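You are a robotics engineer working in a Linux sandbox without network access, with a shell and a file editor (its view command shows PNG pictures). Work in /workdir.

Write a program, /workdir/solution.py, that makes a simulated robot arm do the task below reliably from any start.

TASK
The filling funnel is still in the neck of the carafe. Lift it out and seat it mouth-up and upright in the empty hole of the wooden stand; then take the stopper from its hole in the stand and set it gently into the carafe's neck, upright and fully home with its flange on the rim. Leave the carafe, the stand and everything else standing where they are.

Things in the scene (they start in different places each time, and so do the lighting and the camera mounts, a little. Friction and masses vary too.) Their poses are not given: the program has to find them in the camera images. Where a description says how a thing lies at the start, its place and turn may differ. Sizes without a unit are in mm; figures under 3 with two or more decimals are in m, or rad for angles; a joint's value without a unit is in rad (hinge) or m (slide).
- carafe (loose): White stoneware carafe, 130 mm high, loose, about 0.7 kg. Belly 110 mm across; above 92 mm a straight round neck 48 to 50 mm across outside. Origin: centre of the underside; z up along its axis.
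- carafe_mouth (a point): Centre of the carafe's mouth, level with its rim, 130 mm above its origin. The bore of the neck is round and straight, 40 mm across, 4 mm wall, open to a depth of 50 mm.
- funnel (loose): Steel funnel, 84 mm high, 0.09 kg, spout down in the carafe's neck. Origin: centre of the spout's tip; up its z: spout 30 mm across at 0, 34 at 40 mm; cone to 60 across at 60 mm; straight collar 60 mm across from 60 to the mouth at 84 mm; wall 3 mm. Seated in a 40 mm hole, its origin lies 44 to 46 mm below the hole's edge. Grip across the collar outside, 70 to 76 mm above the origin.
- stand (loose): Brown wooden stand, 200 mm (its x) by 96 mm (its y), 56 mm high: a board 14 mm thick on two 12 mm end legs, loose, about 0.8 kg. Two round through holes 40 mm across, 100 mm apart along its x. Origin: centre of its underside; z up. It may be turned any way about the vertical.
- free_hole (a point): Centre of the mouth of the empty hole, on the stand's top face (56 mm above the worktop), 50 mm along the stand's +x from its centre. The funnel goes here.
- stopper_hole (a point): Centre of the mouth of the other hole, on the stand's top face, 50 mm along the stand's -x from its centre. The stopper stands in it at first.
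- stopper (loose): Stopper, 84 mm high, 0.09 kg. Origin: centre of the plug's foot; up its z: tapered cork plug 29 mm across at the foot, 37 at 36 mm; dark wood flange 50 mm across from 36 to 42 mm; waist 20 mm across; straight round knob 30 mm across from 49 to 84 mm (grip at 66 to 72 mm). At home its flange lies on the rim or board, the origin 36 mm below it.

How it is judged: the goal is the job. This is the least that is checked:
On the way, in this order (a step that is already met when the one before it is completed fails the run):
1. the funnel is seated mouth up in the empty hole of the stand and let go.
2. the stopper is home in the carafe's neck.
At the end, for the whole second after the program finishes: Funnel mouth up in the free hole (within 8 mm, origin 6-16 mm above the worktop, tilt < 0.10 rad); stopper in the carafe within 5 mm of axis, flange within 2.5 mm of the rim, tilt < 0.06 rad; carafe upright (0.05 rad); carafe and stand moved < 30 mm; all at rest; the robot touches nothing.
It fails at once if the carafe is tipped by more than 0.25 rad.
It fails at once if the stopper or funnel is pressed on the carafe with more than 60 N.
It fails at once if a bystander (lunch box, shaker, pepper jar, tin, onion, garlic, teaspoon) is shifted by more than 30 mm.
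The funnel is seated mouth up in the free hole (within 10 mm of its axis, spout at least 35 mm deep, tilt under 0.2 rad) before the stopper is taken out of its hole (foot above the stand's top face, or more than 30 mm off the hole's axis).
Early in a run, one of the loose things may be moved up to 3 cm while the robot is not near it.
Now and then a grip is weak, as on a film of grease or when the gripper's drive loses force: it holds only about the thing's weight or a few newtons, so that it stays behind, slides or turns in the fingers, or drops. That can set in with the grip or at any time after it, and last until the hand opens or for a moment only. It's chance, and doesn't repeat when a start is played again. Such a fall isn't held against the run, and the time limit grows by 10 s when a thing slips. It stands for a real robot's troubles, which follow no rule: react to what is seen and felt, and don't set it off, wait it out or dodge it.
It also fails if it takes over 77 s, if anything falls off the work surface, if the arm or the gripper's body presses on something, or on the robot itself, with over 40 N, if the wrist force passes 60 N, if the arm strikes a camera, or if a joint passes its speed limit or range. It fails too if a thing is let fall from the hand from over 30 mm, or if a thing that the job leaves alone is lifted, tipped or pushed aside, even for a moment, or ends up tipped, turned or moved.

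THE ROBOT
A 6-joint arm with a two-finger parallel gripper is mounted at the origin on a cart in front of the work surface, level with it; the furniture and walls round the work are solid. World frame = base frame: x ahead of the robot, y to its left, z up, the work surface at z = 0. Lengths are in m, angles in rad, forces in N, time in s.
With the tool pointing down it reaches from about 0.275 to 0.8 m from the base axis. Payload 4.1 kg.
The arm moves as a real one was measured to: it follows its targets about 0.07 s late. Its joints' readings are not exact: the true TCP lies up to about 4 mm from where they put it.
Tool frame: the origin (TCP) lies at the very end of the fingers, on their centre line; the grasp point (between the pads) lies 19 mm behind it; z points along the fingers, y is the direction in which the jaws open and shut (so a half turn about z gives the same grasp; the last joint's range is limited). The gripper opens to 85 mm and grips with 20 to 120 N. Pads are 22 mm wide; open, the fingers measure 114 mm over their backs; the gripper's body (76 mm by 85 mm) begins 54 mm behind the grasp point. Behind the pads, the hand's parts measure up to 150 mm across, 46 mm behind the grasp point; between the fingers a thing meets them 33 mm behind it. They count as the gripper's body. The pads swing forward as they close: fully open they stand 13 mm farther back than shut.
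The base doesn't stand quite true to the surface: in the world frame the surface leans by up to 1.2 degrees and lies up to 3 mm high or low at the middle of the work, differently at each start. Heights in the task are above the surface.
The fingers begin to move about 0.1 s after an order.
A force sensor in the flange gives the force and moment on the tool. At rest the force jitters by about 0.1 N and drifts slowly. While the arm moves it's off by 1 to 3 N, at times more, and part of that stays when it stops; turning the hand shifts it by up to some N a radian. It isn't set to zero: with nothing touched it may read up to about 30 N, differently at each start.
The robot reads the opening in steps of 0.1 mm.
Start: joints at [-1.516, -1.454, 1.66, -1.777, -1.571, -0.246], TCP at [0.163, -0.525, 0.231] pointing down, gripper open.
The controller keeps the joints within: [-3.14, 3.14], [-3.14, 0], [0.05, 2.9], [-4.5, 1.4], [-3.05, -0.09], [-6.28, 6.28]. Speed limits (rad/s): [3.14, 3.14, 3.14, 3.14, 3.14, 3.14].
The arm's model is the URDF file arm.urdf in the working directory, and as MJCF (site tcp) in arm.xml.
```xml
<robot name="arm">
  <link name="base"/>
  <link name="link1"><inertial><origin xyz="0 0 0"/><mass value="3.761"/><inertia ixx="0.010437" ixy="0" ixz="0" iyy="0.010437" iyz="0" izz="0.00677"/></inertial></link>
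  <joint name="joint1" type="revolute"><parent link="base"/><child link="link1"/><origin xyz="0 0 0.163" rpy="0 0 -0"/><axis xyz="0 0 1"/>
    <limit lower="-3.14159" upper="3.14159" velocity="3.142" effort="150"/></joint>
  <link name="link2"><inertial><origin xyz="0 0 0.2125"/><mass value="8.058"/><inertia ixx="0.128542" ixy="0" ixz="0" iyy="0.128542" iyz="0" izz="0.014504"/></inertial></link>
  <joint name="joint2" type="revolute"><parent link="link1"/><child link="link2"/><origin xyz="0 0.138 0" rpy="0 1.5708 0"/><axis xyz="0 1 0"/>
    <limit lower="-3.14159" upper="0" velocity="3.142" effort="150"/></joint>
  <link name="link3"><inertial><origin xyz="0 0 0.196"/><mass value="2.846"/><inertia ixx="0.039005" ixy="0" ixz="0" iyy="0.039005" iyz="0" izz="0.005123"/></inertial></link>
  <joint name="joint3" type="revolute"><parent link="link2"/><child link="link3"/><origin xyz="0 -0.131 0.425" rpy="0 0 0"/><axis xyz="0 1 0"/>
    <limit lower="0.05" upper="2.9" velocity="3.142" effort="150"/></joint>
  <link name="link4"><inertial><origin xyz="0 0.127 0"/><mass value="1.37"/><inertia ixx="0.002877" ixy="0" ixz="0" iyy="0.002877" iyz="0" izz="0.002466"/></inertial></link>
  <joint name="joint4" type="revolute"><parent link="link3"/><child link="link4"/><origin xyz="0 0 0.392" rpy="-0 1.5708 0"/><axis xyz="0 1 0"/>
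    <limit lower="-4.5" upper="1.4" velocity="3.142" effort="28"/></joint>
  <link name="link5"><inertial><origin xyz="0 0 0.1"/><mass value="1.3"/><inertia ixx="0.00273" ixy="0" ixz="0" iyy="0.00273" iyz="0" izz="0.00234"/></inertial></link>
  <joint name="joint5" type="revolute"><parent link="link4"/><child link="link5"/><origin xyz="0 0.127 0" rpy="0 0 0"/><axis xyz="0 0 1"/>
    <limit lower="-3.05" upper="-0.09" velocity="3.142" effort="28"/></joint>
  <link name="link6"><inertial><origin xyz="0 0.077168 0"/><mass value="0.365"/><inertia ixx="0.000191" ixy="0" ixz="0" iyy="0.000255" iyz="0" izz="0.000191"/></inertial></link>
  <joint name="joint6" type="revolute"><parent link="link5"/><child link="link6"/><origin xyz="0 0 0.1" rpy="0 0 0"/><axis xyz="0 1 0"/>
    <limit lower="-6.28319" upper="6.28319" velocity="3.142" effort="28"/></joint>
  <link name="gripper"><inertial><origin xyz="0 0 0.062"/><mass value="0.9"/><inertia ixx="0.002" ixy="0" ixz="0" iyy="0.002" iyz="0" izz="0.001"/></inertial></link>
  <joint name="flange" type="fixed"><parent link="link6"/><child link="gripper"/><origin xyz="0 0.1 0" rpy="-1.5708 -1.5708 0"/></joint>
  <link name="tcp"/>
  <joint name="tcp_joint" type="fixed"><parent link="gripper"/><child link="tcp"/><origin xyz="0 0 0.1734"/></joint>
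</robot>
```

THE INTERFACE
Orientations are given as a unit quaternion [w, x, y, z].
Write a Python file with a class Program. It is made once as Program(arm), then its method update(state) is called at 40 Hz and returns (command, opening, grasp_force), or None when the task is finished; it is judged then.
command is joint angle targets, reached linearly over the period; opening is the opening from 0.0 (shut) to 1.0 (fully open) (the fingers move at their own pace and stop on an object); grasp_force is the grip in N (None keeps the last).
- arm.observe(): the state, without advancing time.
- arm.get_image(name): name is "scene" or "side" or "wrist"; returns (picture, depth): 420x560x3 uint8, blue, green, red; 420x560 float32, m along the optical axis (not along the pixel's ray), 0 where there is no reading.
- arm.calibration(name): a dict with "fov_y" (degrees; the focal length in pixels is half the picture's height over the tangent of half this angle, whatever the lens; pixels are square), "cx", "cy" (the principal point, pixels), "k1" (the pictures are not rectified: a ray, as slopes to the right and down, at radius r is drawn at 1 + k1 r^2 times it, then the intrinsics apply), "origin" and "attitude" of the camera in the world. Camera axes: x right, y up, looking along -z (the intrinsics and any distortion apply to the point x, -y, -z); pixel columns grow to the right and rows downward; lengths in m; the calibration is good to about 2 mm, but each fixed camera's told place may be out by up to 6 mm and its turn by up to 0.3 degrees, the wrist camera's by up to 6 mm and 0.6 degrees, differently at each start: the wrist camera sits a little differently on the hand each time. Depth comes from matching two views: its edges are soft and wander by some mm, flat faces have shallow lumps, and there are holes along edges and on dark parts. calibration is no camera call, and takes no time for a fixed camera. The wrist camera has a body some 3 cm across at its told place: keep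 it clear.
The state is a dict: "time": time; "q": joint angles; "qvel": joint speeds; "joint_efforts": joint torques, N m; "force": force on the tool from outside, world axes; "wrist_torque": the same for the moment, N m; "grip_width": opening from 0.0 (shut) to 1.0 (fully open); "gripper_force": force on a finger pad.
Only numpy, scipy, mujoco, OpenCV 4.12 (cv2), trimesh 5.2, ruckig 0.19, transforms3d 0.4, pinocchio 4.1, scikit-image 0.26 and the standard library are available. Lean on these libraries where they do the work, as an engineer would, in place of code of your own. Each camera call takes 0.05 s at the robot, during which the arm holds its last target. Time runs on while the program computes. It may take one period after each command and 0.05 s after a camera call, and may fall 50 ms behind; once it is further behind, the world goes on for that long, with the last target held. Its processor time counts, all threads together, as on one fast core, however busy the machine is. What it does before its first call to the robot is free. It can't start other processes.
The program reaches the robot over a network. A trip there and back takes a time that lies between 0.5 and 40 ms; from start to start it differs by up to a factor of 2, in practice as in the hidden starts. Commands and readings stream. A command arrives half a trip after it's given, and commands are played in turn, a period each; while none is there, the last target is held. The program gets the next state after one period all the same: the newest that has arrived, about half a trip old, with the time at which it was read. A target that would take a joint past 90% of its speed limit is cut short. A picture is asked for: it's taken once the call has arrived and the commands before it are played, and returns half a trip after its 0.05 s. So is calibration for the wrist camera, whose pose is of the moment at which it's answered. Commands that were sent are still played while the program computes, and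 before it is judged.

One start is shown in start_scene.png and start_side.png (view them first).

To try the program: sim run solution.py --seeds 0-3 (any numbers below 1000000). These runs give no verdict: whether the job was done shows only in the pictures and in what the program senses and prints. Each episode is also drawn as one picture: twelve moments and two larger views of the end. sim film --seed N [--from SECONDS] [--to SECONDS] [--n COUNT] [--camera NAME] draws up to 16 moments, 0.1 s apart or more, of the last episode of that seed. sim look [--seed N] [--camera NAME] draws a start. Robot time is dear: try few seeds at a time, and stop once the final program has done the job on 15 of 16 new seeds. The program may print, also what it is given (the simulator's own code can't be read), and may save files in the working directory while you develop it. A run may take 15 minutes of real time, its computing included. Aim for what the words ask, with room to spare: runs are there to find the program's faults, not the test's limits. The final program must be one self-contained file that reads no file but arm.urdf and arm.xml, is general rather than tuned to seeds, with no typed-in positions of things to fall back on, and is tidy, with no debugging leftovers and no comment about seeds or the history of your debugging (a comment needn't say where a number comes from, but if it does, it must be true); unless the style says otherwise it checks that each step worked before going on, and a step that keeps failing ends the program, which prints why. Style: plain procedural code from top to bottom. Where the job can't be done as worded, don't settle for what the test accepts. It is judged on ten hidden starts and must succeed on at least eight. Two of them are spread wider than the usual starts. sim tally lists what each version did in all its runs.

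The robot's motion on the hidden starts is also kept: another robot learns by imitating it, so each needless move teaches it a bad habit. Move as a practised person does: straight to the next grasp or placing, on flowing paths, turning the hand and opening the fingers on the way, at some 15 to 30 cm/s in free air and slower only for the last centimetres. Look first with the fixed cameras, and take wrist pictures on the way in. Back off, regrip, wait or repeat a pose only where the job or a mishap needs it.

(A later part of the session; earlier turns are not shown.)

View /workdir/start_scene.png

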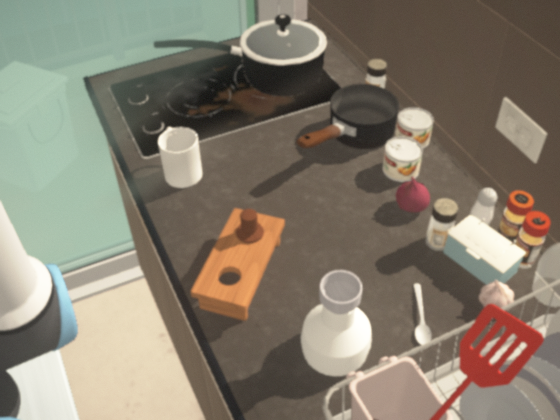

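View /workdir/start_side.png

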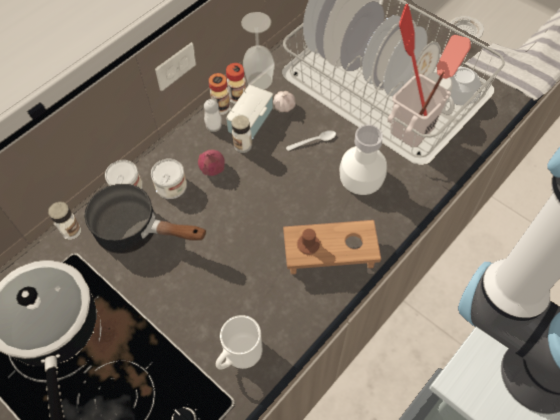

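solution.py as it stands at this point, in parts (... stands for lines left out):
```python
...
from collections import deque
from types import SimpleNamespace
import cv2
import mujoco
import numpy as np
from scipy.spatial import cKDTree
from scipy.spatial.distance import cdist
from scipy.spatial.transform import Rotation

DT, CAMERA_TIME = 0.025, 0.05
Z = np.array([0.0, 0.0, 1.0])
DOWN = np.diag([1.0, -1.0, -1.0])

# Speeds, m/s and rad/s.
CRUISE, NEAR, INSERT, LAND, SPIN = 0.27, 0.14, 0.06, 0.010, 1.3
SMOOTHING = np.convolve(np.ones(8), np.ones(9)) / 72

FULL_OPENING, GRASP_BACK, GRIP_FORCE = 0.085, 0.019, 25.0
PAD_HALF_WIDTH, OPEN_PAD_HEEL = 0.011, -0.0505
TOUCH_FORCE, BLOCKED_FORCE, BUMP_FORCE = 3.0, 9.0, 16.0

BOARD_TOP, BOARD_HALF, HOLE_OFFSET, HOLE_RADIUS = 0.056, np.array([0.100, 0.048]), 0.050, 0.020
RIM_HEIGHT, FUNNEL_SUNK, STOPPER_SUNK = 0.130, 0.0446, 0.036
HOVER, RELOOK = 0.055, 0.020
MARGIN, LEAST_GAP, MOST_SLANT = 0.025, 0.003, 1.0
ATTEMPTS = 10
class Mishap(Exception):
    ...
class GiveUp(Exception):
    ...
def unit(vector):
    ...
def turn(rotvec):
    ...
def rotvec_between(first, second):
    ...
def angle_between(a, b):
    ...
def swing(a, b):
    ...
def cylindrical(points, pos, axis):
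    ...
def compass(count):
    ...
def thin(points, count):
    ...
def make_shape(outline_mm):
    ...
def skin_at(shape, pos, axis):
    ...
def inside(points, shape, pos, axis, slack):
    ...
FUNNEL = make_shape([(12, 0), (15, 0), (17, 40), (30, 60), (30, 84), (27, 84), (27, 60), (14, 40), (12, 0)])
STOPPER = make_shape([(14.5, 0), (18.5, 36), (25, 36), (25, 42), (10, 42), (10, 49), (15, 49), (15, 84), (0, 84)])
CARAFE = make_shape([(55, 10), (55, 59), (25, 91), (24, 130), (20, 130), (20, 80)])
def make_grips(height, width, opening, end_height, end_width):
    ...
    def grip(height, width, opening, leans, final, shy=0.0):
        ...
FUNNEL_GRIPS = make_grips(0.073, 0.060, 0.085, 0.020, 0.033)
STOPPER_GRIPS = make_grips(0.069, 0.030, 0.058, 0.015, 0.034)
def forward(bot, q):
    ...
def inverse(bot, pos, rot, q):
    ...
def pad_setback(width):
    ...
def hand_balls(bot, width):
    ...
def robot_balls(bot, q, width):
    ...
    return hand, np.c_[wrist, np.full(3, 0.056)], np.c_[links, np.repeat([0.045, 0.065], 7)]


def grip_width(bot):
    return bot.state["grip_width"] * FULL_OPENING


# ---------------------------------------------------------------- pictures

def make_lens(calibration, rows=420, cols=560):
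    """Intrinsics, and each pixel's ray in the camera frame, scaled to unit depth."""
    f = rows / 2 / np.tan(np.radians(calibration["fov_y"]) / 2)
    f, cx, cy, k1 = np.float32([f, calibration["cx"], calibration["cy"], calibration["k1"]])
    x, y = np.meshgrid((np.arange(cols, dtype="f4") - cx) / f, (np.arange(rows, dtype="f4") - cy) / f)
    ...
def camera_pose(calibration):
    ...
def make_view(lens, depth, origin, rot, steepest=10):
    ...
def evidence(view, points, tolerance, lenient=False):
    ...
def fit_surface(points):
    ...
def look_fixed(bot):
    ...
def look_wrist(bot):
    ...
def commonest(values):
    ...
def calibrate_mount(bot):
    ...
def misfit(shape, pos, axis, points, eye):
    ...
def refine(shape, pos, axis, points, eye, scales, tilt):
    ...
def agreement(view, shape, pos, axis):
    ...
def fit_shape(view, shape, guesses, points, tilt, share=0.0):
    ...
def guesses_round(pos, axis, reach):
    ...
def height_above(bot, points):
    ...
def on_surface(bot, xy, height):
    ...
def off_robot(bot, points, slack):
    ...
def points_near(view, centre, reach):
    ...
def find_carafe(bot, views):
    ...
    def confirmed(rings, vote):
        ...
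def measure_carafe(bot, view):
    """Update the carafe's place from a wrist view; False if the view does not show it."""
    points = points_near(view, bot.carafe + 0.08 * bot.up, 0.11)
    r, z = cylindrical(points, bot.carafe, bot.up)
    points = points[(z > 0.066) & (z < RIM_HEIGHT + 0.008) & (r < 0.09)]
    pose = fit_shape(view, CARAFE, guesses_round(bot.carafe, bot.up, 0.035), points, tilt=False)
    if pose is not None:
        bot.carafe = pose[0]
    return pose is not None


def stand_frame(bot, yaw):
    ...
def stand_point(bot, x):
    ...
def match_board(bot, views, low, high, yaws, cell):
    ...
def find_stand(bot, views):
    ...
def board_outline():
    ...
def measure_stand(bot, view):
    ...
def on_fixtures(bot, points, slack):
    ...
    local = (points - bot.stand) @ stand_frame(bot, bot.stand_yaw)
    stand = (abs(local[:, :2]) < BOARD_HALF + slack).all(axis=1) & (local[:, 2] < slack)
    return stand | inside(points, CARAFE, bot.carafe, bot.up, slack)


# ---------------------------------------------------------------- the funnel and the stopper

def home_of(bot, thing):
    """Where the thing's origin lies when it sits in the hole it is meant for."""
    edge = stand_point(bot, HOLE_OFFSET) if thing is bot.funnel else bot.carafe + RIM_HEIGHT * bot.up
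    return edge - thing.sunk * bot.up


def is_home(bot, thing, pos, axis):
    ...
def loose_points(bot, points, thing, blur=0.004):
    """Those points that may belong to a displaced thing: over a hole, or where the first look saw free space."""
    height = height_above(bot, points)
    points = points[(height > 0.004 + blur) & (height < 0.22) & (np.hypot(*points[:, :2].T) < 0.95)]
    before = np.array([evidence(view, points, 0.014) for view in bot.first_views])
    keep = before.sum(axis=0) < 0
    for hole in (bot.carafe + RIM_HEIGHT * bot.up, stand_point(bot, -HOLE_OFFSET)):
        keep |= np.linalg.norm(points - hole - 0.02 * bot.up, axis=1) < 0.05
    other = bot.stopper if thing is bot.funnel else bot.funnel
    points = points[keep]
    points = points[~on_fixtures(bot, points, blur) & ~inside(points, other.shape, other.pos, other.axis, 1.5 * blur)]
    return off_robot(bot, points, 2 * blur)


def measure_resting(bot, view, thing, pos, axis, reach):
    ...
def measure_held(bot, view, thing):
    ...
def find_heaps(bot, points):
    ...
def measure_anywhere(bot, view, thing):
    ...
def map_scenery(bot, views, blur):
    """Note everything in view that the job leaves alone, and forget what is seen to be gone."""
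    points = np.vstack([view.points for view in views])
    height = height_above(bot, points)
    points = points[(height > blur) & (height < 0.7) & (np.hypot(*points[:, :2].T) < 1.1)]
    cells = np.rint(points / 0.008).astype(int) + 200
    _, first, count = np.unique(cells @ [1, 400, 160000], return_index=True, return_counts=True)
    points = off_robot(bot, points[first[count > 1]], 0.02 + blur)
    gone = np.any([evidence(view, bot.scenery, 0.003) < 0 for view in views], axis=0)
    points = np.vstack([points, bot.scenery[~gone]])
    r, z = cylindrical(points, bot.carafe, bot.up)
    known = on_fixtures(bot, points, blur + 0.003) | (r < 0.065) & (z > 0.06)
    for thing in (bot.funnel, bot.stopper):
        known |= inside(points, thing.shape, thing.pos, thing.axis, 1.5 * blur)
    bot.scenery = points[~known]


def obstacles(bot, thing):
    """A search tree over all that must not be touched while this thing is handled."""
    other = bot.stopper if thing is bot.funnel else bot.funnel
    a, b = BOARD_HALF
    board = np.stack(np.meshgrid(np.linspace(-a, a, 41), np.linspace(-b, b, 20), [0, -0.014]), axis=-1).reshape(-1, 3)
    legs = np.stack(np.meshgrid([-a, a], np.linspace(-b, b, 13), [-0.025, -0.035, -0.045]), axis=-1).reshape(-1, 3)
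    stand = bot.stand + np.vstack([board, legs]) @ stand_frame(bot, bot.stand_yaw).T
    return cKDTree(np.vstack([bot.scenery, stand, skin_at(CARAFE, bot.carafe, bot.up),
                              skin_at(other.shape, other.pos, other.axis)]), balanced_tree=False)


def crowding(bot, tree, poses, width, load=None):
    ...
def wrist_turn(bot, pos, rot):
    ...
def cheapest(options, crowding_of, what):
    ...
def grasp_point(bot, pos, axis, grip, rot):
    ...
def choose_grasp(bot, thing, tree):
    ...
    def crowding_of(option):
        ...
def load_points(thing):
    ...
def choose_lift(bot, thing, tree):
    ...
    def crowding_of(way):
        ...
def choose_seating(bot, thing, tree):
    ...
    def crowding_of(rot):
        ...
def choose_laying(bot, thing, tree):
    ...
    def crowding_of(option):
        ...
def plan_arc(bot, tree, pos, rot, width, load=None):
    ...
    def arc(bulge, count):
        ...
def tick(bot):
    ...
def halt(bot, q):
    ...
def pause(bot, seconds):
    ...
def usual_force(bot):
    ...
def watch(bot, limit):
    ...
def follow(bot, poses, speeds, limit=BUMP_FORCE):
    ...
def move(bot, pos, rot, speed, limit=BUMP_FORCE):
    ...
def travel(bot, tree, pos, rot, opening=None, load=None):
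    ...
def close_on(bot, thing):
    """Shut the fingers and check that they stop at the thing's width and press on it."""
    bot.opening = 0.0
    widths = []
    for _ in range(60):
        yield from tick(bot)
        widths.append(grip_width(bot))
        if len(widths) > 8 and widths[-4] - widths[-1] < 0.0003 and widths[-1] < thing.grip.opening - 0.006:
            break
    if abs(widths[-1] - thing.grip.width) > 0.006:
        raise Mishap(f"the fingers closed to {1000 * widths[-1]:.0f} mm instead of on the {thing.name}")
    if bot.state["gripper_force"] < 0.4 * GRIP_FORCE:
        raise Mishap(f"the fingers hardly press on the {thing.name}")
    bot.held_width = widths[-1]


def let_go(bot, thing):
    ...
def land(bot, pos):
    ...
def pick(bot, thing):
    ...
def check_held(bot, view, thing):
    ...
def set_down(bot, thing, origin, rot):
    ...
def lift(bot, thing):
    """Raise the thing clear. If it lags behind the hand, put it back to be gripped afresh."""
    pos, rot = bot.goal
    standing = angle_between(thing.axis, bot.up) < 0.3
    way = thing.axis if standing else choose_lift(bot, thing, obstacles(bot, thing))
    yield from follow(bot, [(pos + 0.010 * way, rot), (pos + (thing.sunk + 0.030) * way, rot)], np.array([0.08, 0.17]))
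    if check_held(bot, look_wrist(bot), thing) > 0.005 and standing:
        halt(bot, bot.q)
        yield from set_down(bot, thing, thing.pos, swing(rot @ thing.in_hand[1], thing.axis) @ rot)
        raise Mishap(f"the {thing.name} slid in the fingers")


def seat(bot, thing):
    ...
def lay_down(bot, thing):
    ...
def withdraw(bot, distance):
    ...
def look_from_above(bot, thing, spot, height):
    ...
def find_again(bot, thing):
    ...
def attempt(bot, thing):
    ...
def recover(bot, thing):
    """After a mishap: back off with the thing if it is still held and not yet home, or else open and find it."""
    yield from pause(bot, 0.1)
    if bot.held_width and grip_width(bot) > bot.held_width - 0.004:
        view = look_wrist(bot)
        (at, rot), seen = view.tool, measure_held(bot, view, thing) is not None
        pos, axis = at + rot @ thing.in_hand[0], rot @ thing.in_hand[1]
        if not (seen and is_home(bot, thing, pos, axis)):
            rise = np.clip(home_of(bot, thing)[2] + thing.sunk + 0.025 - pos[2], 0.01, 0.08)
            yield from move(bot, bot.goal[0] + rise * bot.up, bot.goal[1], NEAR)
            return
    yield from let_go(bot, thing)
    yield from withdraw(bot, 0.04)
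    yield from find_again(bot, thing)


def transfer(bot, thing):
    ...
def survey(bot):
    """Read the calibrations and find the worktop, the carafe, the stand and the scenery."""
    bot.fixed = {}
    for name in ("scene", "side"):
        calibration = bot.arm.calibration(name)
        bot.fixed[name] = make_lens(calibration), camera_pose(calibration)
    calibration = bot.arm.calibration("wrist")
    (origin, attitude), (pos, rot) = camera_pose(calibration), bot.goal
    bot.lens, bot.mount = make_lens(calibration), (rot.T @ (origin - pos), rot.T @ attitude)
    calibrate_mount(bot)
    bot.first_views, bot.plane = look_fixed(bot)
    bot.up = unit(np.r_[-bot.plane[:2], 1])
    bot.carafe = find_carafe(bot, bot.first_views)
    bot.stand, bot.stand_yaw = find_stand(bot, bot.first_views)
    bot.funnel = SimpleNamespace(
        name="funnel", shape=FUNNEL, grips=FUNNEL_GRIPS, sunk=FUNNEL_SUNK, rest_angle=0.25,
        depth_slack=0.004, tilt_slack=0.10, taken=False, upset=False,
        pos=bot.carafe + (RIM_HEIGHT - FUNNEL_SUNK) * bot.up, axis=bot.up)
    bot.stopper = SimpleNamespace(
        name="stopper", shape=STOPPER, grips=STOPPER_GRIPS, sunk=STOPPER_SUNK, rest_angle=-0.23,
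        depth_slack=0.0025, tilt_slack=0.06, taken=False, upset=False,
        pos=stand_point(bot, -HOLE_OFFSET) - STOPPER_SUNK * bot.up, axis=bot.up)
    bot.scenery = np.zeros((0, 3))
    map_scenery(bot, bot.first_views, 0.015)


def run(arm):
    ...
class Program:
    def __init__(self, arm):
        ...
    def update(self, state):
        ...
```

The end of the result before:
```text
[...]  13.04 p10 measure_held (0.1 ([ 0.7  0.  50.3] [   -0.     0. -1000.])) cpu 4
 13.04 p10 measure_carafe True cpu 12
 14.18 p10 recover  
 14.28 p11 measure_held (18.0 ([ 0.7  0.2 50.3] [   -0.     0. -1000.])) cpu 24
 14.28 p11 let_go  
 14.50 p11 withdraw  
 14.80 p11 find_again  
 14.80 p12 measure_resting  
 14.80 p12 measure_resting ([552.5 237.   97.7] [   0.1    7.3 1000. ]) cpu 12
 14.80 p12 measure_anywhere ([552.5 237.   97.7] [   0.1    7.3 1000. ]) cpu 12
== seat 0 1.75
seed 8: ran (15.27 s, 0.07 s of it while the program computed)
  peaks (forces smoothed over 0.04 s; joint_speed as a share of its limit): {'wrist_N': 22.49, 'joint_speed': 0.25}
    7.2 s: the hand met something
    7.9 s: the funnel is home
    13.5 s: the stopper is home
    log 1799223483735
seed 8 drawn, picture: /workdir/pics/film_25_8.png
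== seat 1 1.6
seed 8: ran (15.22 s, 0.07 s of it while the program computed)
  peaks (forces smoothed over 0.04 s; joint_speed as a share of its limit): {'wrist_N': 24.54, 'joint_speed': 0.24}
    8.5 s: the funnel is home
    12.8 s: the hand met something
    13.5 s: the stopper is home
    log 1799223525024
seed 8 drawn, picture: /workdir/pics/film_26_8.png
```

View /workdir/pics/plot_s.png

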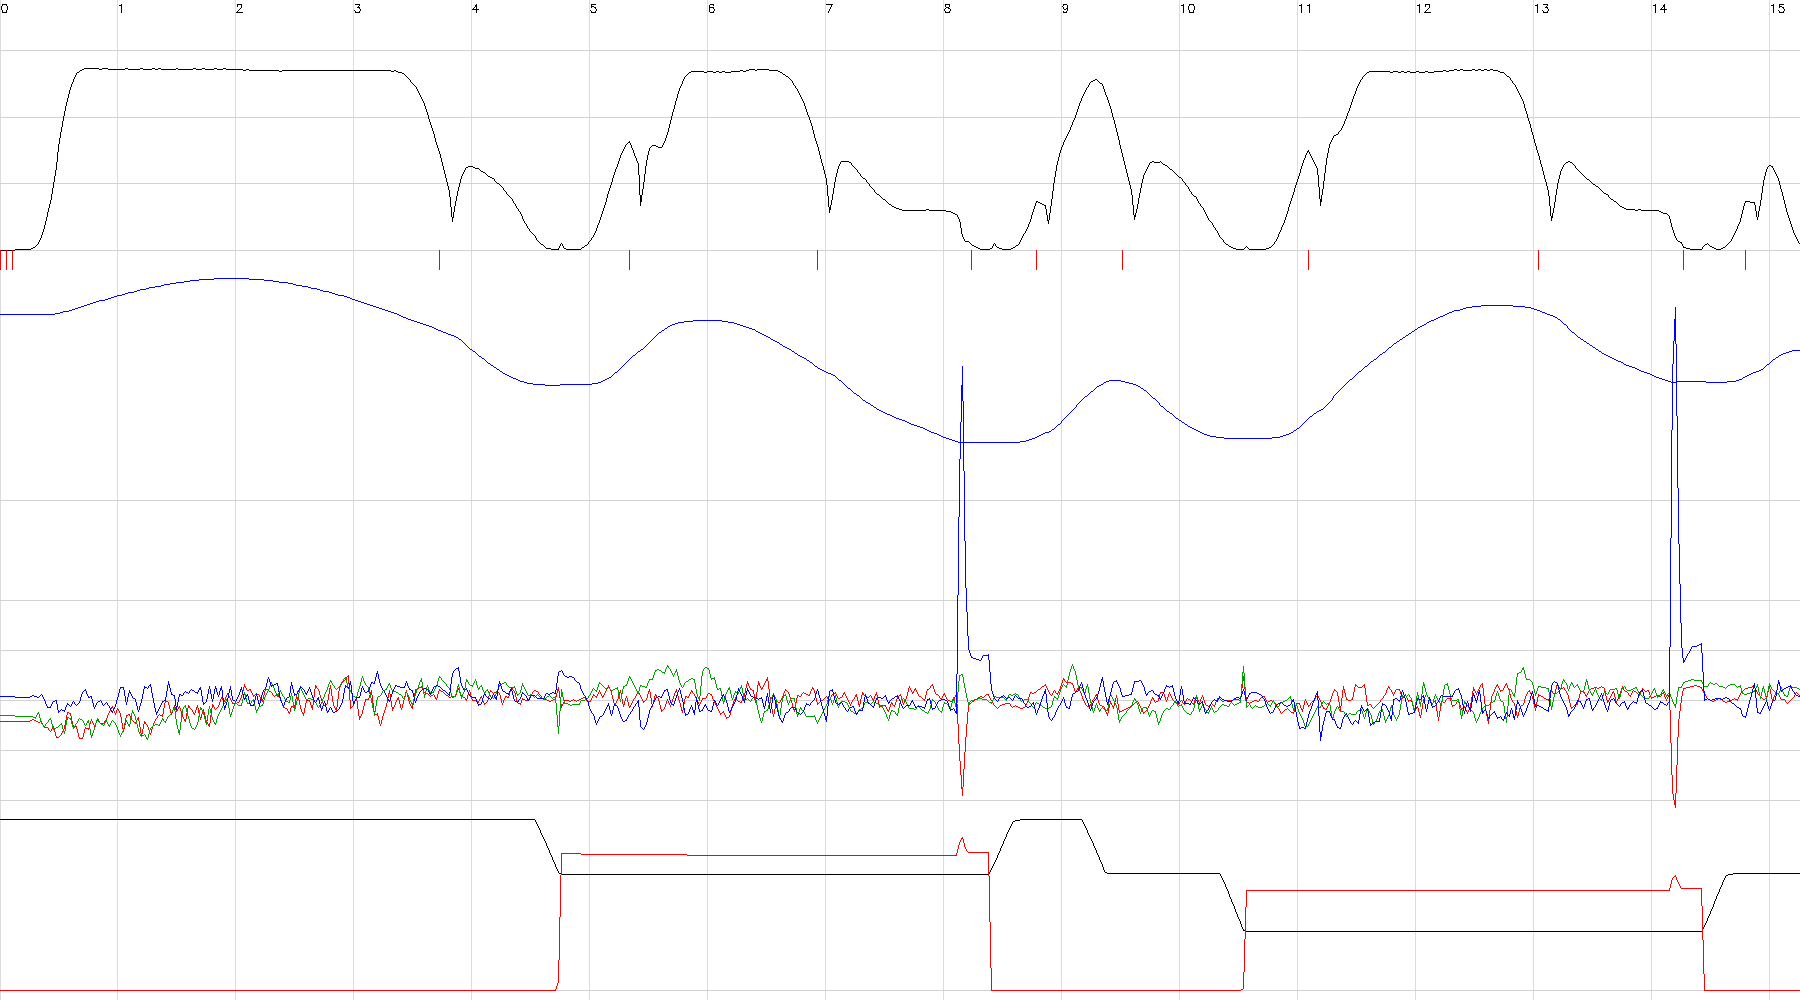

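```bash
cd /workdir; python - <<'E'
s=open('solution.py').read()
def rep(a,b):
    global s
    assert s.count(a)>=1,a
    s=s.replace(a,b)
def block(a,b,new):
    global s
    i=s.index(a);j=s.index(b,i);s=s[:i]+new+s[j:]
rep("0.27, 0.14, 0.06, 0.010","0.27, 0.14, 0.055, 0.010")
rep("withdraw(bot, 0.04)","withdraw(bot, 0.05)")
rep('"""Note everything in view that the job leaves alone, and forget what is seen to be gone."""','"""Note what stands on the worktop, bar the funnel and the stopper, and forget what is seen to be gone."""')
block("    r, z = cylindrical(points, bot.carafe, bot.up)\n    known","def obstacles",'''    for thing in (bot.funnel, bot.stopper):
        points = points[~inside(points, thing.shape, thing.pos, thing.axis, 1.5 * blur)]
    bot.scenery = points


''')
rep('''    map_scenery(bot, bot.first_views, 0.015)
''','''    map_scenery(bot, bot.first_views, 0.015)
    r, z = cylindrical(bot.scenery, bot.carafe, bot.up)
    bot.scenery = bot.scenery[~on_fixtures(bot, bot.scenery, 0.018) & ((r > 0.065) | (z < 0.06))]
''')
rep('''    return cKDTree(np.vstack([bot.scenery, stand,''','''    scenery = bot.scenery[~inside(bot.scenery, thing.shape, thing.pos, thing.axis, 0.006)]
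    return cKDTree(np.vstack([scenery, stand,''')
rep('''    if bot.state["gripper_force"] < 0.4 * GRIP_FORCE:
''','''    if grip_is_weak(bot):
''')
rep('''# ---------------------------------------------------------------- pictures''','''def grip_is_weak(bot):
    return bot.state["gripper_force"] < 0.4 * GRIP_FORCE


# ---------------------------------------------------------------- pictures''')
rep('''    if check_held(bot, look_wrist(bot), thing) > 0.005 and standing:''','''    slid = check_held(bot, look_wrist(bot), thing)
    if standing and (slid > 0.005 or grip_is_weak(bot)):''')
rep('''raise Mishap(f"the {thing.name} slid in the fingers")''','''raise Mishap(f"the grip on the {thing.name} did not hold")''')
rep("If it lags behind the hand, put it back","If the grip turns out weak, put it back")
rep('''    other = bot.stopper if thing is bot.funnel else bot.funnel
''','''    other = other_thing(bot, thing)
''')
rep("def home_of(",'''def other_thing(bot, thing):
    return bot.stopper if thing is bot.funnel else bot.funnel


def home_of(''')
open('solution.py','w').write(s)
E
awk 'length>120{print FILENAME":"FNR": "length}' solution.py; cat solution.py | head -560
```

```bash
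cd /workdir; sleep 1; tail -n +561 solution.py
```

```text
solution.py:423: 121
solution.py:730: 123
solution.py:1056: 121
"""Move the funnel from the carafe to the stand, then the stopper from the stand to the carafe.

The fixed cameras give the layout. On each approach one wrist picture is fitted with the known
shapes and corrects the last centimetres. The job itself is `run`, at the end of the file; it and
every function that moves the arm are generators that yield one command per control period.
"""
from collections import deque
from types import SimpleNamespace

import cv2
import mujoco
import numpy as np
from scipy.spatial import cKDTree
from scipy.spatial.distance import cdist
from scipy.spatial.transform import Rotation

DT, CAMERA_TIME = 0.025, 0.05
Z = np.array([0.0, 0.0, 1.0])
DOWN = np.diag([1.0, -1.0, -1.0])

# Speeds, m/s and rad/s.
CRUISE, NEAR, INSERT, LAND, SPIN = 0.27, 0.14, 0.055, 0.010, 1.3
SMOOTHING = np.convolve(np.ones(8), np.ones(9)) / 72

FULL_OPENING, GRASP_BACK, GRIP_FORCE = 0.085, 0.019, 25.0
PAD_HALF_WIDTH, OPEN_PAD_HEEL = 0.011, -0.0505
TOUCH_FORCE, BLOCKED_FORCE, BUMP_FORCE = 3.0, 9.0, 16.0

BOARD_TOP, BOARD_HALF, HOLE_OFFSET, HOLE_RADIUS = 0.056, np.array([0.100, 0.048]), 0.050, 0.020
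RIM_HEIGHT, FUNNEL_SUNK, STOPPER_SUNK = 0.130, 0.0446, 0.036
HOVER, RELOOK = 0.055, 0.020
MARGIN, LEAST_GAP, MOST_SLANT = 0.025, 0.003, 1.0
ATTEMPTS = 10


class Mishap(Exception):
    """A step went wrong in a way that another attempt may put right."""


class GiveUp(Exception):
    """The job cannot go on."""


# ---------------------------------------------------------------- geometry

def unit(vector):
    return vector / np.linalg.norm(vector)


def turn(rotvec):
    return cv2.Rodrigues(np.asarray(rotvec, float))[0]


def rotvec_between(first, second):
    return Rotation.from_matrix(second @ first.T).as_rotvec()


def angle_between(a, b):
    return np.arccos(np.clip(a @ b, -1, 1))


def swing(a, b):
    """The smallest rotation that takes direction a to direction b."""
    axis = np.cross(a, b)
    if np.linalg.norm(axis) < 1e-6:
        axis = np.cross(a, np.eye(3)[np.argmin(abs(a))])
    return turn(unit(axis) * angle_between(a, b))


def cylindrical(points, pos, axis):
    """Radius and height of points about an axis through pos."""
    height = (points - pos) @ axis
    return np.linalg.norm(points - pos - height[..., None] * axis, axis=-1), height


def compass(count):
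    """Level directions spread evenly all round."""
    headings = np.arange(count) * 2 * np.pi / count
    return np.c_[np.cos(headings), np.sin(headings), np.zeros(count)]


def thin(points, count):
    return points[::max(1, len(points) // count)]


def make_shape(outline_mm):
    """A body of revolution from its (radius, height) outline, with points spread over its skin."""
    corners = np.array(outline_mm) / 1000
    start, along = corners[:-1], np.diff(corners, axis=0)
    length = np.linalg.norm(along, axis=1)
    along = along / length[:, None]
    skin = []
    for first, direction, size in zip(start, along, length):
        rings = int(np.ceil(size / 0.008))
        for r, z in first + np.outer((np.arange(rings) + 0.5) * size / rings, direction):
            around = np.linspace(0, 2 * np.pi, int(2 * np.pi * r / 0.008) + 1, endpoint=False)
            skin += [(r * np.cos(a), r * np.sin(a), z) for a in around]
    return SimpleNamespace(start=start, along=along, length=length, normal=along[:, ::-1] * [1, -1],
                           radius=corners[:, 0].max(), top=corners[:, 1].max(), skin=np.array(skin))


def skin_at(shape, pos, axis):
    return pos + shape.skin @ swing(Z, axis).T


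def inside(points, shape, pos, axis, slack):
    """Which points lie within a shape's outer profile, grown by slack."""
    r, z = cylindrical(points, pos, axis)
    close = (r < shape.radius + slack) & (z > -slack) & (z < shape.top + slack)
    t = np.clip((r[close, None] - shape.start[:, 0]) * shape.along[:, 0]
                + (z[close, None] - shape.start[:, 1]) * shape.along[:, 1], 0, shape.length)
    gap = np.hypot(r[close, None] - shape.start[:, 0] - t * shape.along[:, 0],
                   z[close, None] - shape.start[:, 1] - t * shape.along[:, 1])
    close[close] = gap.min(axis=1) < slack
    return close


FUNNEL = make_shape([(12, 0), (15, 0), (17, 40), (30, 60), (30, 84), (27, 84), (27, 60), (14, 40), (12, 0)])
STOPPER = make_shape([(14.5, 0), (18.5, 36), (25, 36), (25, 42), (10, 42), (10, 49), (15, 49), (15, 84), (0, 84)])
CARAFE = make_shape([(55, 10), (55, 59), (25, 91), (24, 130), (20, 130), (20, 80)])


def make_grips(height, width, opening, end_height, end_width):
    """The ways to grip a thing: upright, fallen, and makeshift ones that only serve to lay it down.

    A lean is the angle in degrees between the hand and the thing's axis, positive with the thing's tip on the
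    camera's side, where the camera can see it enter its hole. A shy grip stops that much short of full depth.
    """
    def grip(height, width, opening, leans, final, shy=0.0):
        return SimpleNamespace(height=height, width=width, opening=opening, leans=leans, final=final, shy=shy)

    across, crosswise = [*range(-110, -29, 10), *range(70, 111, 10)], [*range(-130, -79, 10), *range(80, 131, 10)]
    return [grip(height, width, opening, [0], True),
            grip(height, width, width + 0.018, range(-10, 61, 10), True),
            grip(height + 0.003, width, width + 0.014, range(-10, 61, 10), True, shy=0.009),
            grip(height, width, width + 0.016, across, False, shy=0.006),
            grip(end_height, end_width, end_width + 0.016, crosswise, False, shy=0.006)]


FUNNEL_GRIPS = make_grips(0.073, 0.060, 0.085, 0.020, 0.033)
STOPPER_GRIPS = make_grips(0.069, 0.030, 0.058, 0.015, 0.034)


# ---------------------------------------------------------------- the arm

def forward(bot, q):
    """Position and rotation of the TCP."""
    bot.data.qpos[:] = q
    mujoco.mj_kinematics(bot.model, bot.data)
    return bot.data.site_xpos[0].copy(), bot.data.site_xmat[0].reshape(3, 3).copy()


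def inverse(bot, pos, rot, q):
    """Joint angles near q for a TCP pose, or None if there are none within the joints' ranges."""
    jacobian = np.zeros((6, 6))
    low, high = bot.model.jnt_range.T
    for _ in range(30):
        at, facing = forward(bot, q)
        error = np.r_[pos - at, rotvec_between(facing, rot)]
        if np.linalg.norm(error) < 1e-5:
            return q if np.all((q > low + 0.05) & (q < high - 0.05)) else None
        mujoco.mj_comPos(bot.model, bot.data)
        mujoco.mj_jacSite(bot.model, bot.data, jacobian[:3], jacobian[3:], 0)
        step = np.linalg.solve(jacobian.T @ jacobian + 1e-6 * np.eye(6), jacobian.T @ error)
        q = q + step / max(1.0, abs(step).max() / 0.5)
    return None


def pad_setback(width):
    """How far behind the TCP the pads end at this opening."""
    return 0.013 * (width / FULL_OPENING) ** 2.6


def hand_balls(bot, width):
    """Balls (x, y, z, radius) in the tool frame that stand for the fingers, the hand and its camera."""
    y, tip = width / 2, -pad_setback(width)
    half = [(x, y + 0.004, tip - z, 0.006) for x in (-0.007, 0.007) for z in (0.004, 0.014, 0.024, 0.034)]
    half += [(0, y + 0.009, tip - 0.022, 0.008), (0, y + 0.007, tip - 0.046, 0.015),
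             (0, 0.056, -0.078, 0.020), (0, 0.048, -0.105, 0.020)]
    half += [ball for x in (-1, 1) for ball in ((0.010 * x, y, tip - 0.058, 0.012), (0.020 * x, 0.024, -0.090, 0.020))]
    middle = [(0, 0, -0.115, 0.046), (0, 0, -0.155, 0.046), (0, 0, -0.200, 0.045),
              (*bot.mount[0], 0.025), (0.050, 0.007, -0.160, 0.022)]
    return np.array(half + [(x, -y, z, r) for x, y, z, r in half] + middle)


def robot_balls(bot, q, width):
    """World balls of the hand, of the wrist joints, and of the forearm and upper arm."""
    pos, rot = forward(bot, q)
    hand = hand_balls(bot, width)
    hand[:, :3] = pos + hand[:, :3] @ rot.T
    shoulder, elbow, *wrist = bot.data.xpos[2:7]
    upper_end = shoulder + 0.425 * bot.data.xmat[2].reshape(3, 3)[:, 2]
    links = np.vstack([np.linspace(elbow, wrist[0], 7), np.linspace(shoulder, upper_end, 7)])
    return hand, np.c_[wrist, np.full(3, 0.056)], np.c_[links, np.repeat([0.045, 0.065], 7)]


def grip_width(bot):
    return bot.state["grip_width"] * FULL_OPENING


def grip_is_weak(bot):
    return bot.state["gripper_force"] < 0.4 * GRIP_FORCE


# ---------------------------------------------------------------- pictures

def make_lens(calibration, rows=420, cols=560):
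    """Intrinsics, and each pixel's ray in the camera frame, scaled to unit depth."""
    f = rows / 2 / np.tan(np.radians(calibration["fov_y"]) / 2)
    f, cx, cy, k1 = np.float32([f, calibration["cx"], calibration["cy"], calibration["k1"]])
    x, y = np.meshgrid((np.arange(cols, dtype="f4") - cx) / f, (np.arange(rows, dtype="f4") - cy) / f)
    drawn, stretch = x * x + y * y, 1.0
    for _ in range(5):
        stretch = 1 + k1 * drawn / stretch**2
    return SimpleNamespace(f=f, cx=cx, cy=cy, k1=k1,
                           rays=np.stack([x / stretch, -y / stretch, -np.ones_like(x)], axis=-1))


def camera_pose(calibration):
    return calibration["origin"], Rotation.from_quat(np.roll(calibration["attitude"], -1)).as_matrix()


def make_view(lens, depth, origin, rot, steepest=10):
    """A depth picture with its pose and its points, less the soft fringe along depth edges."""
    box = np.ones((3, 3), np.uint8)
    depth = np.where(depth > 0, depth, cv2.medianBlur(depth, 3))
    step = (cv2.dilate(depth, box) - cv2.erode(depth, box))[::2, ::2]
    coarse = depth[::2, ::2]
    keep = (coarse > 0) & (step < steepest * coarse / lens.f)
    points = (lens.rays[::2, ::2][keep] * coarse[keep][:, None]) @ rot.T + origin
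    nearest = cv2.erode(depth, box, iterations=3)
    return SimpleNamespace(lens=lens, depth=depth, nearest=nearest, origin=origin, rot=rot, points=points)


def evidence(view, points, tolerance, lenient=False):
    """Per point: +1 if a surface is seen there, -1 if the view passes through, 0 if it is hidden.

    If lenient, the view only passes through where it also does so a few pixels all round.
    """
    local = (points.reshape(-1, 3) - view.origin) @ view.rot
    depth = np.maximum(-local[:, 2], 0.02)
    x, y, lens = local[:, 0] / depth, -local[:, 1] / depth, view.lens
    scale = lens.f * (1 + lens.k1 * np.minimum(x * x + y * y, 1.0))
    col, row = np.rint(lens.cx + scale * x).astype(int), np.rint(lens.cy + scale * y).astype(int)
    rows, cols = view.depth.shape
    shown = (col >= 0) & (col < cols) & (row >= 0) & (row < rows)
    pixel = row * shown, col * shown
    seen = shown & (abs(view.depth[pixel] - depth) < tolerance)
    through = shown & ((view.nearest if lenient else view.depth)[pixel] >= depth + tolerance)
    return (seen.astype("f4") - through).reshape(points.shape[:-1])


def fit_surface(points):
    """The worktop as z = (x, y, 1) . plane, and its height in the middle of the part seen."""
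    reach = np.hypot(points[:, 0], points[:, 1])
    near = thin(points[(abs(points[:, 2]) < 0.04) & (points[:, 0] > 0.275) & (reach < 0.8)], 5000)
    if len(near) < 500:
        raise GiveUp("the worktop is not in view")
    terms = np.c_[near[:, :2], np.ones(len(near))]
    plane = np.array([0, 0, np.median(near[:, 2])])
    for tolerance in (0.015, 0.010, 0.007, 0.007):
        flat = abs(near[:, 2] - terms @ plane) < tolerance
        plane = np.linalg.lstsq(terms[flat], near[flat, 2], rcond=None)[0]
    return plane, near[flat, 2].mean()


def look_fixed(bot):
    """Both fixed cameras' views, their depth scaled to put the worktop at z = 0, and its plane."""
    views, planes = [], []
    for name in ("scene", "side"):
        depth = bot.arm.get_image(name)[1]
        lens, (origin, rot) = bot.fixed[name]
        plane, level = fit_surface(make_view(lens, depth, origin, rot).points)
        views.append(make_view(lens, depth * np.float32(origin[2] / (origin[2] - level)), origin, rot))
        planes.append(plane - Z * level)
    return views, np.mean(planes, axis=0)


def look_wrist(bot):
    """A wrist view, posed at the moment it was taken, which is the start of the camera call."""
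    before = bot.arm.observe()
    depth = bot.arm.get_image("wrist")[1]
    delay = np.clip(bot.arm.observe()["time"] - CAMERA_TIME - before["time"], 0, 0.06)
    pos, rot = forward(bot, before["q"] + delay * before["qvel"])
    view = make_view(bot.lens, depth, pos + rot @ bot.mount[0], rot @ bot.mount[1])
    view.tool = pos, rot
    height = height_above(bot, thin(points_near(view, pos * [1, 1, 0], 0.15), 2000))
    if (abs(height) < 0.010).sum() > 200:
        bot.plane[2] += np.median(height[abs(height) < 0.010])
    return view


def commonest(values):
    """The centre of the densest millimetre of some coordinates."""
    if len(values) < 5:
        raise GiveUp("the wrist camera does not show the finger pads")
    values = np.sort(values)
    counts = np.searchsorted(values, values + 0.0012) - np.arange(len(values))
    first = counts.argmax()
    return values[first:first + counts[first]].mean()


def calibrate_mount(bot):
    """Correct the wrist camera's place on the hand from the inner, side and rear faces of the open pads."""
    depth = bot.arm.get_image("wrist")[1]
    x, y, z = make_view(bot.lens, depth, *bot.mount, steepest=30).points.T
    blade = (z > -0.042) & (z < -0.015) & (abs(y) < 0.06)
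    left, right = commonest(y[blade & (y > 0)]), commonest(y[blade & (y < 0)])
    depth_in_pad = np.maximum(y - left, right - y)
    pad = (depth_in_pad > 0.001) & (depth_in_pad < 0.0055)
    side = commonest(x[blade & pad])
    heel = commonest(z[pad & (abs(x - side + 0.0035) < 0.0025) & (abs(z - OPEN_PAD_HEEL) < 0.009)])
    bot.mount = bot.mount[0] + [PAD_HALF_WIDTH - side, -(left + right) / 2, OPEN_PAD_HEEL - heel], bot.mount[1]


# ---------------------------------------------------------------- fitting shapes

def misfit(shape, pos, axis, points, eye):
    """For each point: signed offset, distance and normal of the nearest face turned towards the eye."""
    z = (points - pos) @ axis
    outward = points - pos - z[:, None] * axis
    r = np.linalg.norm(outward, axis=1) + 1e-9
    outward /= r[:, None]
    sight = eye - points
    facing = np.c_[(sight * outward).sum(axis=1), sight @ axis] @ shape.normal.T > 0
    dr, dz = r[:, None] - shape.start[:, 0], z[:, None] - shape.start[:, 1]
    t = dr * shape.along[:, 0] + dz * shape.along[:, 1]
    offset = dr * shape.normal[:, 0] + dz * shape.normal[:, 1]
    distance = np.where(facing, np.hypot(offset, t - np.clip(t, 0, shape.length)), 1.0)
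    each, face = np.arange(len(points)), distance.argmin(axis=1)
    normal = shape.normal[face, :1] * outward + shape.normal[face, 1:] * axis
    return offset[each, face], distance[each, face], normal


def refine(shape, pos, axis, points, eye, scales, tilt):
    """Robust Gauss-Newton fit, one step per scale. Returns the pose and how many points lie on it."""
    damping = np.diag([0.3] * 3 + [2e-4] * 3)
    for scale in scales:
        offset, distance, normal = misfit(shape, pos, axis, points, eye)
        weight = 1 / (1 + (distance / scale) ** 2) ** 2
        pivot = pos + 0.7 * shape.top * axis
        rows = np.c_[normal, np.cross(points - pivot, normal) * tilt]
        step = np.linalg.solve(rows.T @ (rows * weight[:, None]) + damping, rows.T @ (weight * offset))
        axis = turn(step[3:]) @ axis
        pos = pivot + step[:3] - 0.7 * shape.top * axis
    return pos, axis, weight.sum()


def agreement(view, shape, pos, axis):
    """How many of a shape's skin points the view confirms, and how many it sees through."""
    votes = evidence(view, skin_at(shape, pos, axis), 0.004, lenient=True)
    return (votes > 0).sum(), (votes < 0).sum()


def fit_shape(view, shape, guesses, points, tilt, share=0.0):
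    """The pose, grown from the best of the guesses, that the view bears out; None if there is none.

    At least the given share of the points must lie on the shape.
    """
    if len(points) < 40:
        return None
    few, many, rough = thin(points, 120), thin(points, 900), []
    for pos, axis in guesses:
        pos, axis, support = refine(shape, pos, axis, few, view.origin, (0.015, 0.010, 0.006, 0.004, 0.003), tilt)
        seen, through = agreement(view, shape, pos, axis)
        rough.append(((through - seen) * support, pos, axis))
    for _, pos, axis in sorted(rough, key=lambda fit: fit[0])[:3]:
        pos, axis, support = refine(shape, pos, axis, many, view.origin, [0.003] * 4 + [0.0015] * 7, tilt)
        seen, through = agreement(view, shape, pos, axis)
        if seen > 0.08 * len(shape.skin) and through < 0.25 * seen and support > share * len(many):
            return pos, axis
    return None


def guesses_round(pos, axis, reach):
    """A pose, and the same pose shifted six ways over the worktop."""
    return [(pos, axis)] + [(pos + 0.6 * reach * way, axis) for way in compass(6)]


def height_above(bot, points):
    return points[..., 2] - points[..., :2] @ bot.plane[:2] - bot.plane[2]


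def on_surface(bot, xy, height):
    """The points at some height above the worktop over these places."""
    return np.concatenate([xy, (xy @ bot.plane[:2] + bot.plane[2] + height)[..., None]], axis=-1)


def off_robot(bot, points, slack):
    balls = np.vstack(robot_balls(bot, bot.state["q"], grip_width(bot)))
    return points[(cdist(points, balls[:, :3]) > balls[:, 3] + slack).all(axis=1)]


def points_near(view, centre, reach):
    offset = view.points - centre
    return view.points[np.einsum("ij,ij->i", offset, offset) < reach**2]


# ---------------------------------------------------------------- the carafe and the stand

def find_carafe(bot, views):
    """The place where the fixed views best show rings of the carafe and the funnel, with free air round them."""
    points = np.vstack([view.points for view in views])
    height, reach = height_above(bot, points), np.hypot(*points[:, :2].T)
    tall = points[(height > RIM_HEIGHT) & (height < 0.18) & (reach < 0.85) & (points[:, 0] > 0.25)]
    if not len(tall):
        raise GiveUp("the carafe is not in view")
    cells = np.unique(np.rint(tall[:, :2] / 0.008), axis=0)
    around = np.array([(i, j) for i in (-2, 0, 2) for j in (-2, 0, 2)])
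    feet = on_surface(bot, np.unique((cells[:, None] + around).reshape(-1, 2), axis=0) * 0.008, 0)

    def confirmed(rings, vote):
        model = np.array([r * compass(10) + z * bot.up for r, z in rings])
        votes = [evidence(view, feet[:, None, None] + model, 0.012) == vote for view in views]
        return np.any(votes, axis=0).mean(axis=2).prod(axis=1)

    solid = confirmed([(0.050, 0.064), (0.038, 0.077), (0.025, 0.110), (0.027, 0.152)], 1)
    free = confirmed([(0.070, 0.070), (0.050, 0.115), (0.052, 0.150), (0.020, 0.195)], -1)
    score = solid**0.25 * free**0.5
    if score.max() < 0.2:
        raise GiveUp("nothing in view looks like the carafe with the funnel in it")
    foot = feet[score.argmax()]
    fits = [refine(CARAFE, foot, bot.up, points_near(view, foot + 0.06 * Z, 0.075), view.origin, [0.006] * 6, tilt=False)
            for view in views]
    return on_surface(bot, np.average([fit[0][:2] for fit in fits], axis=0, weights=[fit[2] + 1 for fit in fits]), 0)


def measure_carafe(bot, view):
    """Update the carafe's place from a wrist view; False if the view does not show it."""
    points = points_near(view, bot.carafe + 0.08 * bot.up, 0.11)
    r, z = cylindrical(points, bot.carafe, bot.up)
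    points = points[(z > 0.066) & (z < RIM_HEIGHT + 0.008) & (r < 0.09)]
    pose = fit_shape(view, CARAFE, guesses_round(bot.carafe, bot.up, 0.035), points, tilt=False)
    if pose is not None:
        bot.carafe = pose[0]
    return pose is not None


def stand_frame(bot, yaw):
    return swing(Z, bot.up) @ turn(yaw * Z)


def stand_point(bot, x):
    """The point on the board's centre line at x along it."""
    return bot.stand + x * stand_frame(bot, bot.stand_yaw)[:, 0]


def match_board(bot, views, low, high, yaws, cell):
    """Match the board's top, with its one open hole, at board height within a rectangle of the worktop."""
    places = np.stack(np.meshgrid(*(np.arange(a, b, cell) for a, b in zip(low, high))), axis=-1)
    grid = on_surface(bot, places, BOARD_TOP)
    votes = sum(evidence(view, grid, 0.012) for view in views) / len(views)
    steps = np.arange(-int(0.13 / cell), int(0.13 / cell) + 1) * cell
    u, v = np.meshgrid(steps, steps)
    best = (-1.0, None, None)
    for yaw in yaws:
        x, y = u * np.cos(yaw) + v * np.sin(yaw), v * np.cos(yaw) - u * np.sin(yaw)
        outside = np.maximum(abs(x) - BOARD_HALF[0], abs(y) - BOARD_HALF[1])
        pattern = np.select([np.hypot(x - HOLE_OFFSET, y) < HOLE_RADIUS, np.hypot(x + HOLE_OFFSET, y) < 0.025,
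                             outside < 0, outside < 0.016], [-1, 0, 1, -1]).astype("f4")
        score = cv2.filter2D(votes, -1, pattern / abs(pattern).sum(), borderType=cv2.BORDER_CONSTANT)
        if score.max() > best[0]:
            best = (score.max(), grid.reshape(-1, 3)[score.argmax()], yaw)
    return best


def find_stand(bot, views):
    """The centre of the board's top and its turn, such that the stopper's knob stands at its -x end."""
    score, centre, yaw = match_board(bot, views, (0.25, -0.55), (0.95, 0.55), np.radians(np.arange(0, 360, 10)), 0.005)
    if score < 0.3:
        raise GiveUp("nothing in view looks like the stand")
    ends = [centre + stand_frame(bot, yaw) @ [x, 0, 0.040] for x in (-HOLE_OFFSET, HOLE_OFFSET)]
    knob, other = (sum(len(points_near(view, end, 0.022)) for view in views) for end in ends)
    return centre, yaw if 2 * knob >= other else yaw + np.pi


def board_outline():
    """Points along the edges of the board and of its free hole, and the directions off the wood."""
    a, b = BOARD_HALF
    edges = [(x, s * b, 0, s) for s in (-1, 1) for x in np.linspace(-0.9 * a, 0.9 * a, 40)]
    edges += [(s * a, y, s, 0) for s in (-1, 1) for y in np.linspace(-0.8 * b, 0.8 * b, 20)]
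    edges += [(HOLE_OFFSET + HOLE_RADIUS * np.cos(t), HOLE_RADIUS * np.sin(t), -np.cos(t), -np.sin(t))
              for t in np.linspace(0, 2 * np.pi, 60, endpoint=False)]
    edges = np.array(edges)
    return np.c_[edges[:, :2], np.zeros(len(edges))], np.c_[edges[:, 2:], np.zeros(len(edges))]


def measure_stand(bot, view):
    """Update the stand's pose from the board's edges in a wrist view; False if too little of them shows."""
    score, centre, yaw = match_board(bot, [view], bot.stand[:2] - 0.17, bot.stand[:2] + 0.17,
                                     bot.stand_yaw + np.linspace(-0.4, 0.4, 9), 0.004)
    if score < 0.2:
        return False
    local = (points_near(view, centre, 0.11) - centre) @ stand_frame(bot, yaw)
    top = local[(abs(local[:, :2]) < BOARD_HALF - 0.006).all(axis=1) & (abs(local[:, 2]) < 0.015), 2]
    centre = centre + np.median(top) * bot.up
    outline, outward = board_outline()
    tolerance = 0.004
    for reach in (0.010, 0.006, 0.005):
        frame = stand_frame(bot, yaw)
        edge, normal = centre + outline @ frame.T, outward @ frame.T
        votes = evidence(view, edge[:, None] + np.linspace(-reach, reach, 41)[:, None] * normal[:, None], tolerance)
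        clear = (votes[:, 0] > 0) & (votes[:, -1] < 0) & ((votes == 0).sum(axis=1) * reach / 20 < 0.003)
        if clear.sum() < 25:
            return False
        sight = (view.origin - edge) / np.linalg.norm(view.origin - edge, axis=1)[:, None]
        side_face = tolerance * np.maximum((sight * normal).sum(axis=1), 0)
        offset = (votes.sum(axis=1) * reach / 40 - side_face)[clear]
        rows = np.c_[normal[:, :2], np.cross(edge - centre, normal)[:, 2], np.ones(len(edge))][clear]
        weight = 1 / (1 + (4 * offset / reach) ** 2)
        step = np.linalg.solve(rows.T @ (rows * weight[:, None]) + np.diag([0.1, 0.1, 1e-4, 3]),
                               rows.T @ (weight * offset))
        centre, yaw = centre + np.r_[step[:2], step[:2] @ bot.plane[:2]], yaw + step[2]
    bot.stand, bot.stand_yaw = centre, yaw
    if not bot.stopper.taken:
        bot.stopper.pos = stand_point(bot, -HOLE_OFFSET) - bot.stopper.sunk * bot.up
    return True


def on_fixtures(bot, points, slack):
    """Which points belong to the stand or the carafe."""
    local = (points - bot.stand) @ stand_frame(bot, bot.stand_yaw)
    stand = (abs(local[:, :2]) < BOARD_HALF + slack).all(axis=1) & (local[:, 2] < slack)
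    return stand | inside(points, CARAFE, bot.carafe, bot.up, slack)


# ---------------------------------------------------------------- the funnel and the stopper

def other_thing(bot, thing):
    return bot.stopper if thing is bot.funnel else bot.funnel


def home_of(bot, thing):
    """Where the thing's origin lies when it sits in the hole it is meant for."""
    edge = stand_point(bot, HOLE_OFFSET) if thing is bot.funnel else bot.carafe + RIM_HEIGHT * bot.up
    return edge - thing.sunk * bot.up


def is_home(bot, thing, pos, axis):
    r, z = cylindrical(pos + thing.sunk * (axis - bot.up), home_of(bot, thing), bot.up)
    return r < 0.005 and abs(z) < thing.depth_slack and angle_between(axis, bot.up) < 0.03


def loose_points(bot, points, thing, blur=0.004):
    """Those points that may belong to a displaced thing: over a hole, or where the first look saw free space."""
    height = height_above(bot, points)
    points = points[(height > 0.004 + blur) & (height < 0.22) & (np.hypot(*points[:, :2].T) < 0.95)]
    before = np.array([evidence(view, points, 0.014) for view in bot.first_views])
    keep = before.sum(axis=0) < 0
    for hole in (bot.carafe + RIM_HEIGHT * bot.up, stand_point(bot, -HOLE_OFFSET)):
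        keep |= np.linalg.norm(points - hole - 0.02 * bot.up, axis=1) < 0.05
    other = other_thing(bot, thing)
    points = points[keep]
    points = points[~on_fixtures(bot, points, blur) & ~inside(points, other.shape, other.pos, other.axis, 1.5 * blur)]
    return off_robot(bot, points, 2 * blur)


def measure_resting(bot, view, thing, pos, axis, reach):
    """The pose of a thing that stands or lies within reach of an expected pose, or None.
```

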